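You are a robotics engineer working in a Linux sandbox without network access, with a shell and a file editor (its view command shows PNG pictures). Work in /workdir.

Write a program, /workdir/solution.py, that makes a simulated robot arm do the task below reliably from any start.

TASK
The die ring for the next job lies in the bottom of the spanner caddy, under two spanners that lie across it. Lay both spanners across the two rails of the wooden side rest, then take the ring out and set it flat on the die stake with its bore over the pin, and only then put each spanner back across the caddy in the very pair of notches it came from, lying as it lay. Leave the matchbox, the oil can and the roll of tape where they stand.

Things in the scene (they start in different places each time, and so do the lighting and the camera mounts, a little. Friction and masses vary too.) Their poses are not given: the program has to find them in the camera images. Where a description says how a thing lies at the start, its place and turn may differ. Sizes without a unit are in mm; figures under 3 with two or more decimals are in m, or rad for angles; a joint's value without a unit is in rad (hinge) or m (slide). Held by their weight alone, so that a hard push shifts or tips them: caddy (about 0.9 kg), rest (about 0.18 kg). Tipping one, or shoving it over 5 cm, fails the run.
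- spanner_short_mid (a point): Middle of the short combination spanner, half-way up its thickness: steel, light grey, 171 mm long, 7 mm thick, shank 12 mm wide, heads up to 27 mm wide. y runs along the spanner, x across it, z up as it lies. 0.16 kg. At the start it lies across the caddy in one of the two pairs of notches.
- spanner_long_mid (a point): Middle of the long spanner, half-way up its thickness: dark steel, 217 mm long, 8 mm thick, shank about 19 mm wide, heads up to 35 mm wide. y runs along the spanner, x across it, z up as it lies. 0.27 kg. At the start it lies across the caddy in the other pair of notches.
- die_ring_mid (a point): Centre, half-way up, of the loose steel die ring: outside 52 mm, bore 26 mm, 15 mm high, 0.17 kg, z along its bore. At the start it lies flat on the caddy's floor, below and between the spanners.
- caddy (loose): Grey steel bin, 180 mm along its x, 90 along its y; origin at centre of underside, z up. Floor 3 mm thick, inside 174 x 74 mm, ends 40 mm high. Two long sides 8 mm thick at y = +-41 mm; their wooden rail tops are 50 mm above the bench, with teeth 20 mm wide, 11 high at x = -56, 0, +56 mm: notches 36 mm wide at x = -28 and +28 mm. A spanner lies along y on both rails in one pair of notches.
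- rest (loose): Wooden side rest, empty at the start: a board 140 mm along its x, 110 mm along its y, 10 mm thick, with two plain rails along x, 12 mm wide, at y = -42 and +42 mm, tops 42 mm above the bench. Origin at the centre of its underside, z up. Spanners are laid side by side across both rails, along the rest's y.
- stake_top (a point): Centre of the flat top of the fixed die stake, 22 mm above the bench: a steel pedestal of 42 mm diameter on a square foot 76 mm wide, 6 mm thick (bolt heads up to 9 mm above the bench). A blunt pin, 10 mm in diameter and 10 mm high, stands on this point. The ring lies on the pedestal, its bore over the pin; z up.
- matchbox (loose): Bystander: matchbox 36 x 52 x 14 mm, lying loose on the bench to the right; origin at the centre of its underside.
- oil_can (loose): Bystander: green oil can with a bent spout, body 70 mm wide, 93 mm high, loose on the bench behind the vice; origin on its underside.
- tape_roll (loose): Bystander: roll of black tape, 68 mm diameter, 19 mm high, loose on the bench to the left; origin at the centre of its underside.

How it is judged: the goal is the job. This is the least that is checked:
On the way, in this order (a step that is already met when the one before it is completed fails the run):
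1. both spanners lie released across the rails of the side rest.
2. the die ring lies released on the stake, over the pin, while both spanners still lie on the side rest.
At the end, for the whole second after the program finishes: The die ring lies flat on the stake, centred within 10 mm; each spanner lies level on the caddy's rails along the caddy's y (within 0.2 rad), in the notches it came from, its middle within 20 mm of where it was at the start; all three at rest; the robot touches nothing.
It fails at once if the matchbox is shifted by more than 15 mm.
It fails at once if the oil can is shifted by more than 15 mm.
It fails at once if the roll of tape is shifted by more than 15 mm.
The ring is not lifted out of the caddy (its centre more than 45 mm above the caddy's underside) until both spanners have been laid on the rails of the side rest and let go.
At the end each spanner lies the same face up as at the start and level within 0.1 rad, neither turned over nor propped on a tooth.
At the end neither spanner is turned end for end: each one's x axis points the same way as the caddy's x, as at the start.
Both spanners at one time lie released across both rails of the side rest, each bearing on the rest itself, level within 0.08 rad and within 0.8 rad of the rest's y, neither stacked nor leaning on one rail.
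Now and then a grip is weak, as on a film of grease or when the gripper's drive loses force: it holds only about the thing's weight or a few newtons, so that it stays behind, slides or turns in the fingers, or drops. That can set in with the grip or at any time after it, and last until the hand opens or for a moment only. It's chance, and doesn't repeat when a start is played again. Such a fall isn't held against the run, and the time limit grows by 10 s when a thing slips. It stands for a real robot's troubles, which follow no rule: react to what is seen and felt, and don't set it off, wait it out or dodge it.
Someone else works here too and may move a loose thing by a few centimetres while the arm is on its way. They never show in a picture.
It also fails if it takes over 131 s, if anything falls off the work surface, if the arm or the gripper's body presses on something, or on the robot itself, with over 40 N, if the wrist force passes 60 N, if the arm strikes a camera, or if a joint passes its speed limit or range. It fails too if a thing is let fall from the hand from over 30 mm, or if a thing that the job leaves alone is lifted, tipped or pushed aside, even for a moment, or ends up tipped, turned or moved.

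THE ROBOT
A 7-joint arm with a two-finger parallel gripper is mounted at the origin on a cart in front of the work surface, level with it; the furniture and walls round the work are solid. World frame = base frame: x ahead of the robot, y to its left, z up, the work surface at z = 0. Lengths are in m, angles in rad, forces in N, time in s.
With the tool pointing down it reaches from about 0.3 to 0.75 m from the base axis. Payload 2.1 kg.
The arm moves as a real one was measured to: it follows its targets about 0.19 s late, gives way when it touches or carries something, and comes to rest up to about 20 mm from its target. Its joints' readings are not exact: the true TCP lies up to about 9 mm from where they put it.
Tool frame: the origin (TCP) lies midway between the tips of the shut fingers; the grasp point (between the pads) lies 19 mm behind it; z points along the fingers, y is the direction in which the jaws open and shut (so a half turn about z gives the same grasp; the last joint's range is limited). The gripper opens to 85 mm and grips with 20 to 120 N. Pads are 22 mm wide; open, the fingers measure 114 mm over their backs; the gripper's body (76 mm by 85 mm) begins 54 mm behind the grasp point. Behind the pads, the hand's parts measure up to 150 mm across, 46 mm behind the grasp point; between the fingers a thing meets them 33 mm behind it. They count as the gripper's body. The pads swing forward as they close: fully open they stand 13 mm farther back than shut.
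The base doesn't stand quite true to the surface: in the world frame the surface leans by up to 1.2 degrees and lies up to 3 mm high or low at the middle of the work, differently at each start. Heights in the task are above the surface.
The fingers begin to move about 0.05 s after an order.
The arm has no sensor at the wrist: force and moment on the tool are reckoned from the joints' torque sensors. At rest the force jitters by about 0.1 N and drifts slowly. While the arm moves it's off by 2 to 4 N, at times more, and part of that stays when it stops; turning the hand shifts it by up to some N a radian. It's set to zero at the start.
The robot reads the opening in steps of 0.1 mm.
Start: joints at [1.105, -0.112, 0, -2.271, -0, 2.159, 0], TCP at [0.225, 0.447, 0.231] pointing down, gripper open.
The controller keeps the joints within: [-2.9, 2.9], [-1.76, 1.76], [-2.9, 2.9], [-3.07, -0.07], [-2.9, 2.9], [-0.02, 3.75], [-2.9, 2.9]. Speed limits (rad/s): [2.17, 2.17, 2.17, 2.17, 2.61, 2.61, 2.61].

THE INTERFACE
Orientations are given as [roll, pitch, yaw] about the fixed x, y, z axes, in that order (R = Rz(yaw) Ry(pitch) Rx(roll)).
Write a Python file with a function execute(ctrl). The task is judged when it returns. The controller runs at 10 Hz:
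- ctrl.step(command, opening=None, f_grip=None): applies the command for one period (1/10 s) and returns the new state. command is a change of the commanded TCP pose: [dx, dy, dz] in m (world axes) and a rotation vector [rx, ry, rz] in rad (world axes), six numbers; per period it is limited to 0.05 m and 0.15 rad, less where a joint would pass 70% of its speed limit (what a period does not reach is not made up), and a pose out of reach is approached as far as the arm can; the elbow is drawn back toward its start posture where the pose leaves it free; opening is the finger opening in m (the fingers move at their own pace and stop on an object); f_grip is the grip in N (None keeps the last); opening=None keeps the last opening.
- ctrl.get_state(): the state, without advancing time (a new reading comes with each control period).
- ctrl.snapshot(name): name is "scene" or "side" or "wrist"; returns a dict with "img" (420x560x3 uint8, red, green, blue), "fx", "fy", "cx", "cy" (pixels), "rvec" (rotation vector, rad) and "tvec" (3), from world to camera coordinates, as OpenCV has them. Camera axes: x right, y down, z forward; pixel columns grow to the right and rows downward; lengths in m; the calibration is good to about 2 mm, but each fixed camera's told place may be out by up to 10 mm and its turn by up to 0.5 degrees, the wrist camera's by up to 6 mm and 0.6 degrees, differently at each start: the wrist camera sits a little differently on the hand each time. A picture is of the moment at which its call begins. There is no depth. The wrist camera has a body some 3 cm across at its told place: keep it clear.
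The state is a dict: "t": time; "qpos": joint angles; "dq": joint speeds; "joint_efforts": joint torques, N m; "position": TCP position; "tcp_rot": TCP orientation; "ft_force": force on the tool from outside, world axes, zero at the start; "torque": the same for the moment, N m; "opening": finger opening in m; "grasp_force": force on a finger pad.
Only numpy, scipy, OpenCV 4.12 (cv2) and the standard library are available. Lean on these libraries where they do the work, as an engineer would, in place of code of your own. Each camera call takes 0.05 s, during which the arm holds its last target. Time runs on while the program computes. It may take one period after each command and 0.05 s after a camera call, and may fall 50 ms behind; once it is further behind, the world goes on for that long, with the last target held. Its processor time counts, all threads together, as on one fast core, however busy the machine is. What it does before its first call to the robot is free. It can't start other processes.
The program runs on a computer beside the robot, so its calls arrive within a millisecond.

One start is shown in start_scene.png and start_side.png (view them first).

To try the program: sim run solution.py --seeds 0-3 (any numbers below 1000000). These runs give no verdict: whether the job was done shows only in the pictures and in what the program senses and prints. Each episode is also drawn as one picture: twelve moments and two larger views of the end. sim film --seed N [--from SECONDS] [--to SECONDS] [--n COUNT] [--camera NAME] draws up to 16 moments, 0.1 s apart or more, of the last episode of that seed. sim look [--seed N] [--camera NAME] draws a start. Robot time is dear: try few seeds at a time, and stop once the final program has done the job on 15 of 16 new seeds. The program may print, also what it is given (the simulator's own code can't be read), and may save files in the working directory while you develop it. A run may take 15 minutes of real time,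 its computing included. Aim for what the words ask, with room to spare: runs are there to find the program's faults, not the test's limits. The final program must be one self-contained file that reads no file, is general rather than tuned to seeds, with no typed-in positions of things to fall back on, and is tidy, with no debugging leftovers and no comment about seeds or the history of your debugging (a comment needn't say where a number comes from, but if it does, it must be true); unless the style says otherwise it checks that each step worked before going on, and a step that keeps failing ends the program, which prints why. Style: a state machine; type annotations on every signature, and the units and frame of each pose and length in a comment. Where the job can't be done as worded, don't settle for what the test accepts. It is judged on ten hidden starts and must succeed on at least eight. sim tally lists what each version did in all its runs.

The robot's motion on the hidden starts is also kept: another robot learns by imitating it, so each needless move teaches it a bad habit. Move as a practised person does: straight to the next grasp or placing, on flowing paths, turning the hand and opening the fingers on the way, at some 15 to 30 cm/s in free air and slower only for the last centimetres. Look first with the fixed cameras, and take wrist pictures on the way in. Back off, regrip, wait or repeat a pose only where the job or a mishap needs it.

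View /workdir/start_scene.png

View /workdir/start_side.png

```bash
cd /workdir; ls -la; sim --help; sim run --help; sim look --help; sim film --help; nproc; python3 -c "import cv2,scipy,numpy;print(cv2.__version__,scipy.__version__,numpy.__version__)"; pip list 2>/dev/null
```

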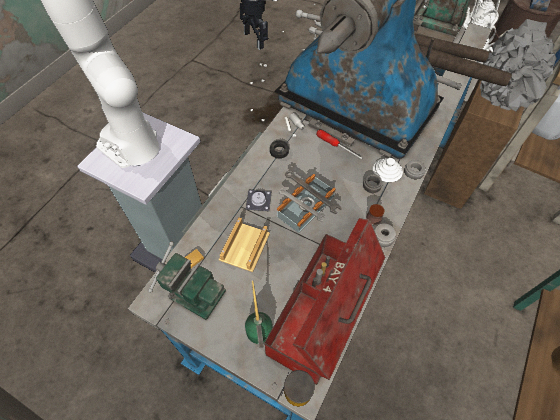

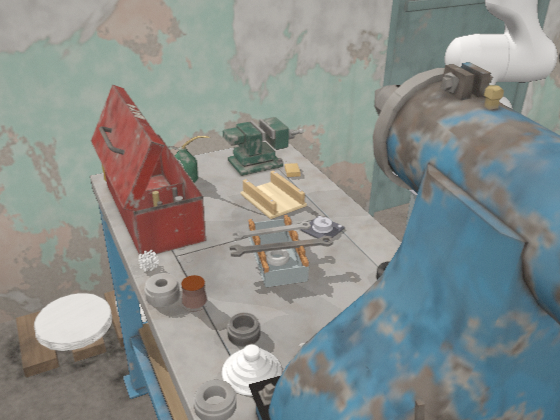

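```text
total 772
drwxr-xr-x  3 agent agent   4096 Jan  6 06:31 .
drwxr-xr-x 23 root  root    4096 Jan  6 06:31 ..
drwxr-xr-x  2 agent agent   4096 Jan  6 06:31 pics
-rw-r--r--  1 agent agent 427535 Jan  1  1970 start_scene.png
-rw-r--r--  1 agent agent 345802 Jan  1  1970 start_side.png
usage: sim [-h] {run,look,film,tally} ...

positional arguments:
  {run,look,film,tally}

options:
  -h, --help            show this help message and exit
usage: sim run [-h] [--seeds SEEDS] [--film] program

positional arguments:
  program

options:
  -h, --help     show this help message and exit
  --seeds SEEDS
  --film
usage: sim look [-h] [--seed SEED] [--camera CAMERA]

options:
  -h, --help       show this help message and exit
  --seed SEED
  --camera CAMERA
usage: sim film [-h] [--seed SEED] [--from START] [--to STOP] [--n N]
                [--camera CAMERA]

options:
  -h, --help       show this help message and exit
  --seed SEED
  --from START
  --to STOP
  --n N
  --camera CAMERA
4
4.12.0 1.16.1 2.3.5
```

```bash
cd /workdir; ls pics; sim look --seed 0; sim look --seed 1 --camera wrist; sim look --seed 2; ls -la pics
cat > probe.py <<'E'
import numpy as np, cv2, pickle, time
def execute(ctrl):
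    s=ctrl.get_state(); print(s)
    d={'s':s}
    for n in ('scene','side','wrist'):
        c=ctrl.snapshot(n); d[n]=c
        R=cv2.Rodrigues(np.array(c['rvec'],float))[0]
        print(n,{k:v for k,v in c.items() if k!='img'},-R.T@np.array(c['tvec']),R)
    pickle.dump(d,open('data/start_%d.pkl'%(time.time()*1000),'wb'))
E
mkdir -p data; sim run probe.py --seeds 0-1; ls data pics
```

```text
picture: /workdir/pics/look_1.png
picture: /workdir/pics/look_2.png
picture: /workdir/pics/look_3.png
total 1216
drwxr-xr-x 2 agent agent   4096 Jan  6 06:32 .
drwxr-xr-x 3 agent agent   4096 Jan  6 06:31 ..
-rw-r--r-- 1 agent agent 430084 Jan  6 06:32 look_1.png
-rw-r--r-- 1 agent agent 360305 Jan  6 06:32 look_2.png
-rw-r--r-- 1 agent agent 439622 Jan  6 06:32 look_3.png
seed 0: ran (1.45 s)
  peaks (forces smoothed over 0.04 s; joint_speed as a share of its limit): {'wrist_N': 0.04, 'joint_speed': 0.0}
  printed:
    {'t': 0.0, 'qpos': array([ 1.10497310e+00, -1.03805747e-01,  5.13269653e-05, -2.27054707e+00,
           -3.69802930e-07,  2.15924593e+00,  5.07733399e-05]), 'dq': array([-0.0037196 , -0.00082798, -0.00295269,  0.0002173 ,  0.00198393,
            0.00569584,  0.00041503]), 'joint_efforts': array([ -0.17661106, -27.6478051 ,  -0.23765276,  22.951439  ,
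             0.56477756,   2.61605507,   0.05596138]), 'position': array([0.2242516 , 0.44612968, 0.22753861]), 'tcp_rot': array([3.14158665, 0.00749539, 1.10497354]), 'ft_force': array([0., 0., 0.]), 'torque': array([-0.00174354, -0.00112778, -0.00262255]), 'grasp_force': 0.0, 'opening': 0.085412}
    scene {'fx': 407.5138429064675, 'fy': 407.5138429064675, 'cx': 270.3267847789549, 'cy': 210.60379945326545, 'rvec': array([ 2.46310953,  0.68000855, -0.22494838]), 'tvec': array([-0.41880362, -0.20474277,  1.45356312])} [ 0.87985027 -0.62783855  1.07788871] [[ 0.85666648  0.51576758 -0.0103126 ]
     [ 0.42017059 -0.70920353 -0.56611574]
     [-0.29929788  0.48063932 -0.82426126]]
    side {'fx': 569.2036049552019, 'fy': 569.2036049552019, 'cx': 285.0711166375853, 'cy': 204.410512140964, 'rvec': array([ 0.60974976,  2.48832138, -1.38350474]), 'tvec': array([ 0.4885145 , -0.05231495,  1.53192986])} [1.04546415 0.95368145 0.76530306] [[-0.88711867  0.46153862 -0.00160009]
     [ 0.24492515  0.46782405 -0.84920688]
     [-0.39119322 -0.75373919 -0.52805786]]
    wrist {'fx': 292.8907862631401, 'fy': 292.8907862631401, 'cx': 286.9276721336931, 'cy': 207.496193014098, 'rvec': array([-0.70549812, -2.97395148, -0.39515735]), 'tvec': array([ 2.44251538e-04, -5.14740187e-01,  2.43408186e-01])} [0.19520498 0.38696696 0.36926502] [[-0.89350979  0.44904235  0.00110695]
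     [ 0.43375064  0.86243905  0.2608817 ]
     [ 0.11619226  0.23358049 -0.96537014]]
seed 1: ran (1.45 s)
  peaks (forces smoothed over 0.04 s; joint_speed as a share of its limit): {'wrist_N': 0.04, 'joint_speed': 0.0}
  printed:
    {'t': 0.0, 'qpos': array([ 1.10500551e+00, -1.03729521e-01,  6.19055291e-06, -2.27057372e+00,
            8.94260529e-06,  2.15933438e+00, -1.36485270e-05]), 'dq': array([-0.00305478,  0.00050999,  0.00434199,  0.0035015 ,  0.00237514,
            0.00285753,  0.00137935]), 'joint_efforts': array([ -0.42951923, -27.16104247,  -0.49474869,  23.16351841,
             0.60474316,   2.67129843,   0.05652638]), 'position': array([0.22425762, 0.4461327 , 0.22749615]), 'tcp_rot': array([-3.14158579,  0.00750982,  1.10502035]), 'ft_force': array([0., 0., 0.]), 'torque': array([ 0.00258796, -0.00592114,  0.00175183]), 'grasp_force': 0.0, 'opening': 0.085412}
    scene {'fx': 407.5138429064675, 'fy': 407.5138429064675, 'cx': 270.3267847789549, 'cy': 210.60379945326545, 'rvec': array([ 2.48222917,  0.6698082 , -0.21839369]), 'tvec': array([-0.47493805, -0.21636637,  1.44055095])} [ 0.91522977 -0.59506743  1.07508922] [[ 0.86233956  0.50618405 -0.01217308]
     [ 0.41607563 -0.72212062 -0.55265078]
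     [-0.28853344  0.47150771 -0.83332403]]
    side {'fx': 569.2036049552019, 'fy': 569.2036049552019, 'cx': 285.0711166375853, 'cy': 204.410512140964, 'rvec': array([ 0.61405118,  2.47283442, -1.37909108]), 'tvec': array([ 0.48628119, -0.0575321 ,  1.56182502])} [1.0756615  0.9675628  0.76540924] [[-0.88178145  0.4715948   0.00773388]
     [ 0.24125432  0.46506254 -0.85177062]
     [-0.40528734 -0.7492097  -0.52385781]]
    wrist {'fx': 292.8907862631401, 'fy': 292.8907862631401, 'cx': 286.9276721336931, 'cy': 207.496193014098, 'rvec': array([-0.70550257, -2.97396695, -0.39510151]), 'tvec': array([ 2.52505242e-04, -5.14727484e-01,  2.43404737e-01])} [0.19521381 0.38696562 0.36924177] [[-0.89350956  0.44904281  0.00110705]
     [ 0.43375555  0.86244776  0.26084474]
     [ 0.11617568  0.23354745 -0.96538013]]
2 run
data:
start_1799217141153.pkl
start_1799217141685.pkl

pics:
look_1.png
look_2.png
look_3.png
```

View /workdir/pics/look_1.png

View /workdir/pics/look_2.png

View /workdir/pics/look_3.png

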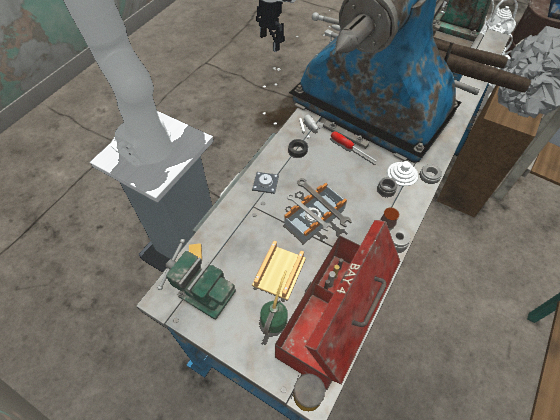

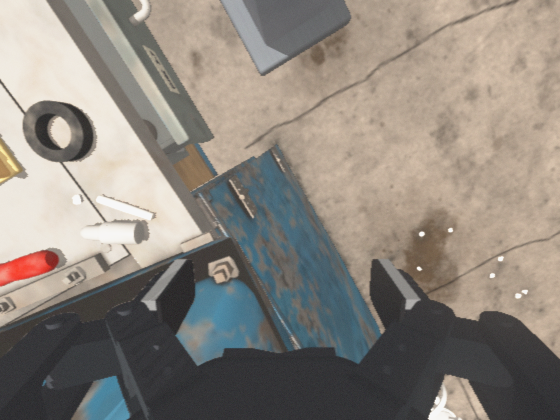

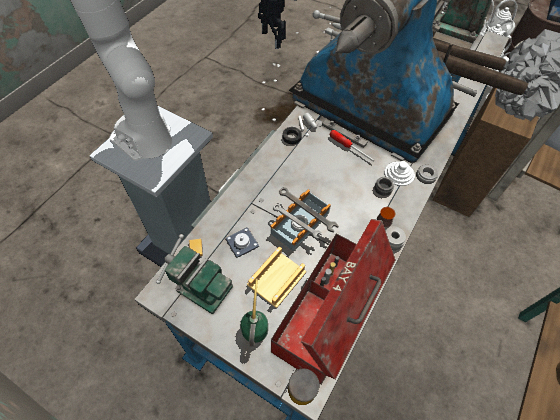

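```bash
cd /workdir; rm data/*; sed -i 's/; print(s)//; /print(n/d' probe.py; sim run probe.py --seeds 0-15 >/dev/null; i=0; for f in $(ls data/start_*); do mv $f data/s$i.pkl; i=$((i+1)); done
cat > util.py <<'E'
import numpy as np, cv2, pickle
def load(i): return pickle.load(open(f'data/s{i}.pkl','rb'))
def proj(c,P):
    R=cv2.Rodrigues(np.array(c['rvec'],float))[0]
    Q=P@R.T+c['tvec']
    return np.stack([c['fx']*Q[...,0]/Q[...,2]+c['cx'],c['fy']*Q[...,1]/Q[...,2]+c['cy']],-1)
def ortho(c,z,x0=.25,x1=.8,y0=-.4,y1=.4,res=.0015):
    X,Y=np.meshgrid(np.arange(x0,x1,res),np.arange(y1,y0,-res))
    uv=proj(c,np.stack([X,Y,X*0+z],-1)).astype(np.float32)
    return cv2.remap(c['img'],uv[...,0],uv[...,1],cv2.INTER_CUBIC)
def save(n,im): cv2.imwrite(n,im[...,::-1])
E
python3 -c "
from util import *
for k,n in enumerate(['scene','side']):
  ims=[ortho(load(i)[n],.02,res=.002) for i in range(16)]
  save(f'o_{n}.png',np.vstack([np.hstack(ims[j*6:j*6+6]+[ims[0]*0]*(6-len(ims[j*6:j*6+6]))) for j in range(3)]))
"; ls data
```

View /workdir/o_scene.png

View /workdir/o_side.png

```text
s0.pkl
s1.pkl
s10.pkl
s11.pkl
s12.pkl
s13.pkl
s14.pkl
s15.pkl
s2.pkl
s3.pkl
s4.pkl
s5.pkl
s6.pkl
s7.pkl
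s8.pkl
s9.pkl
```

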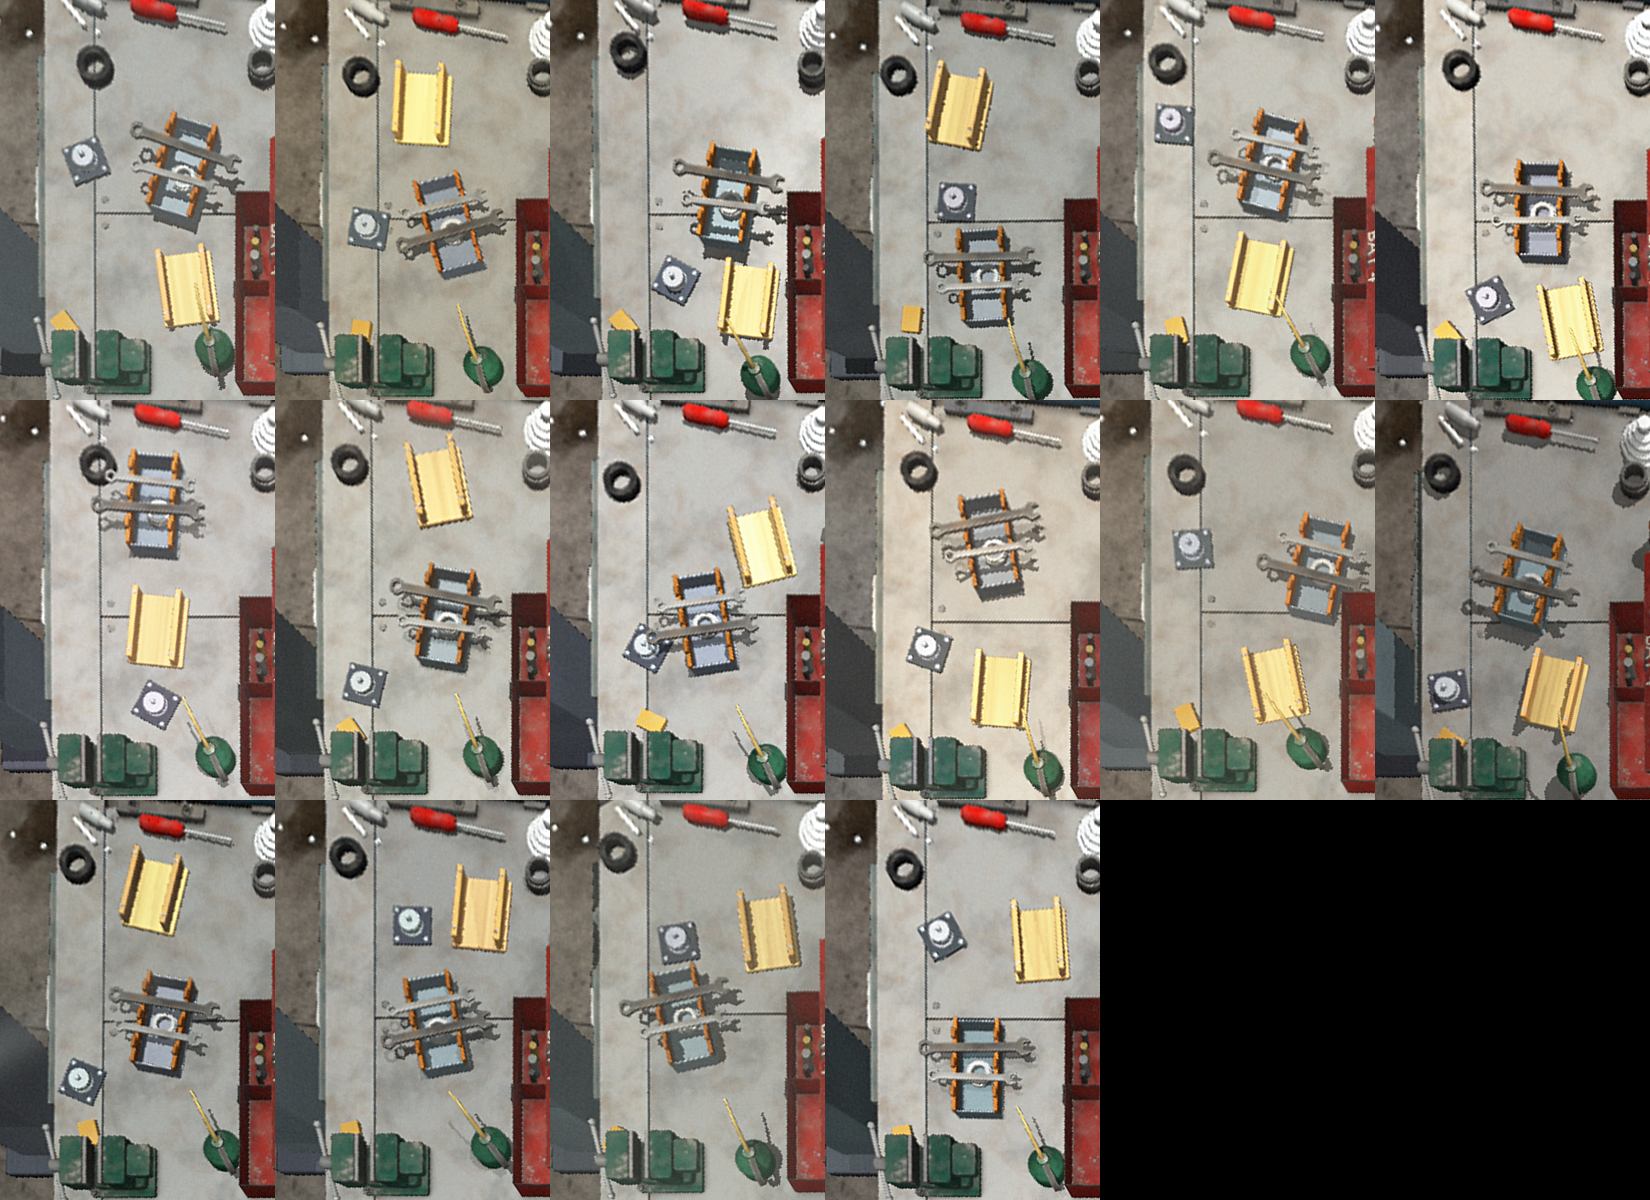

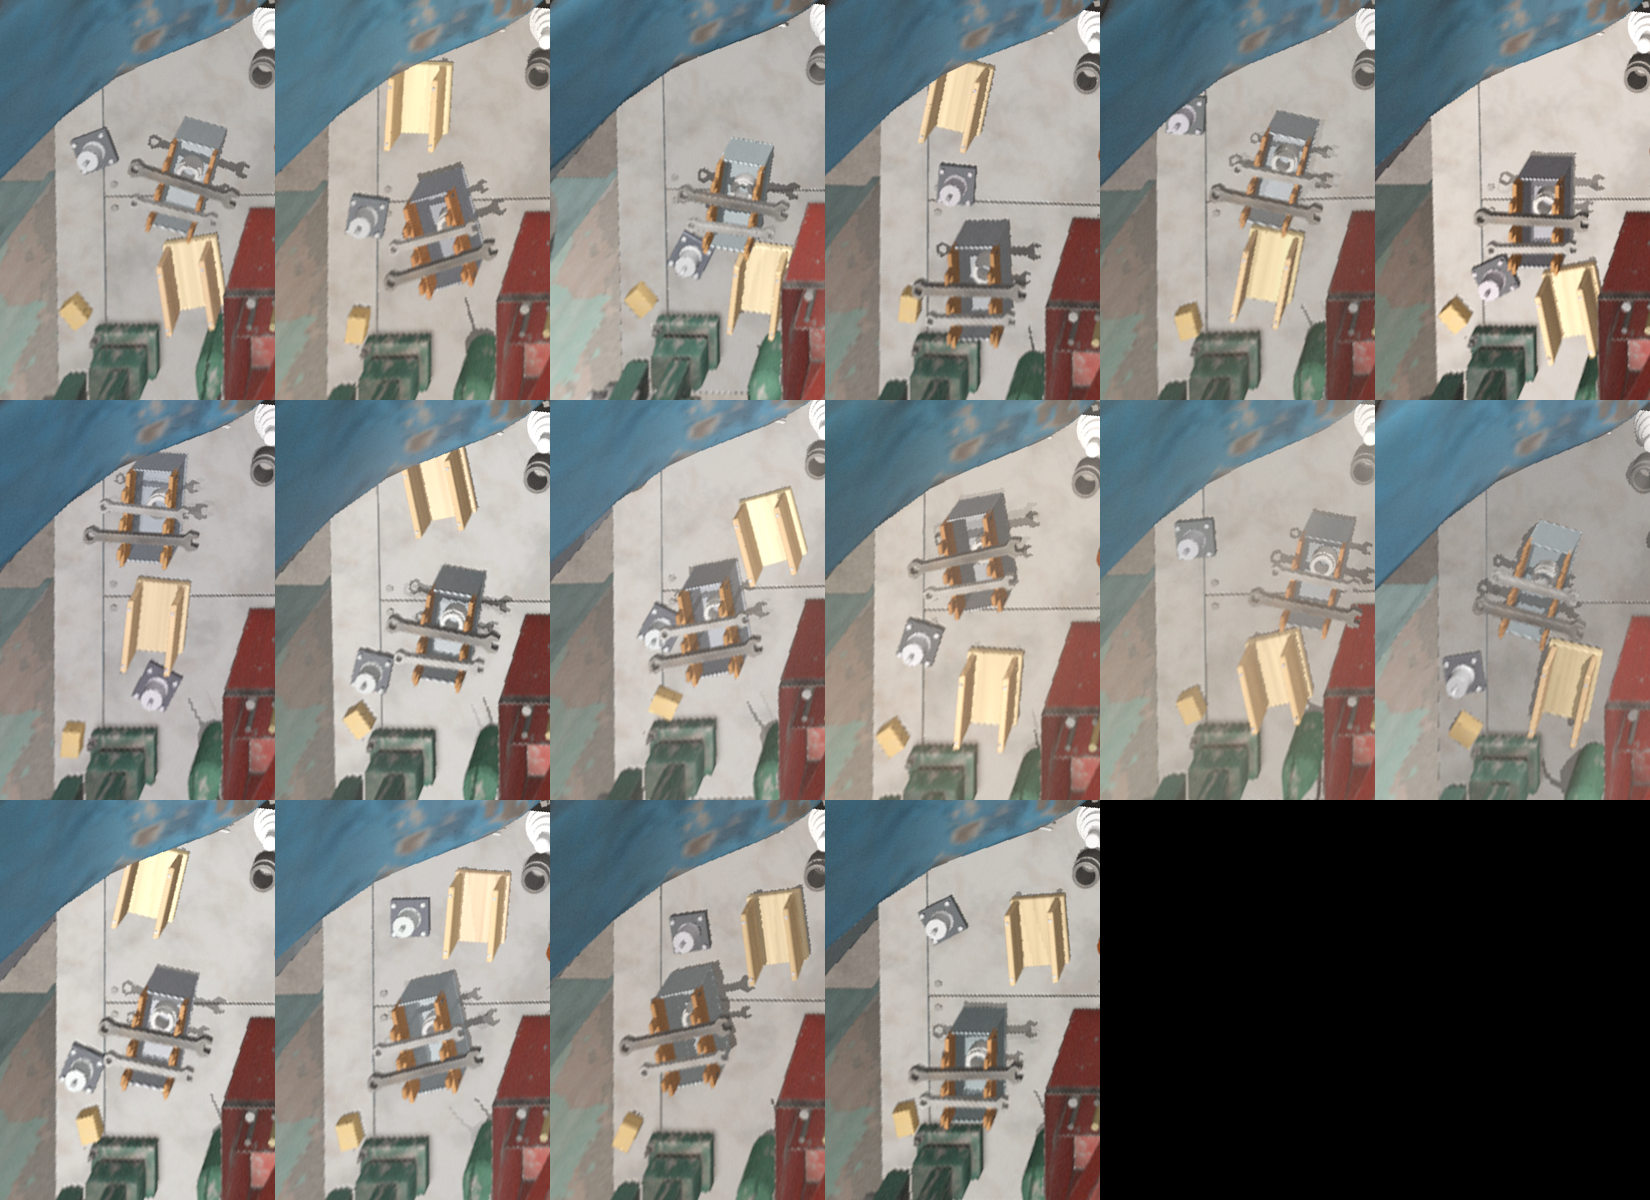

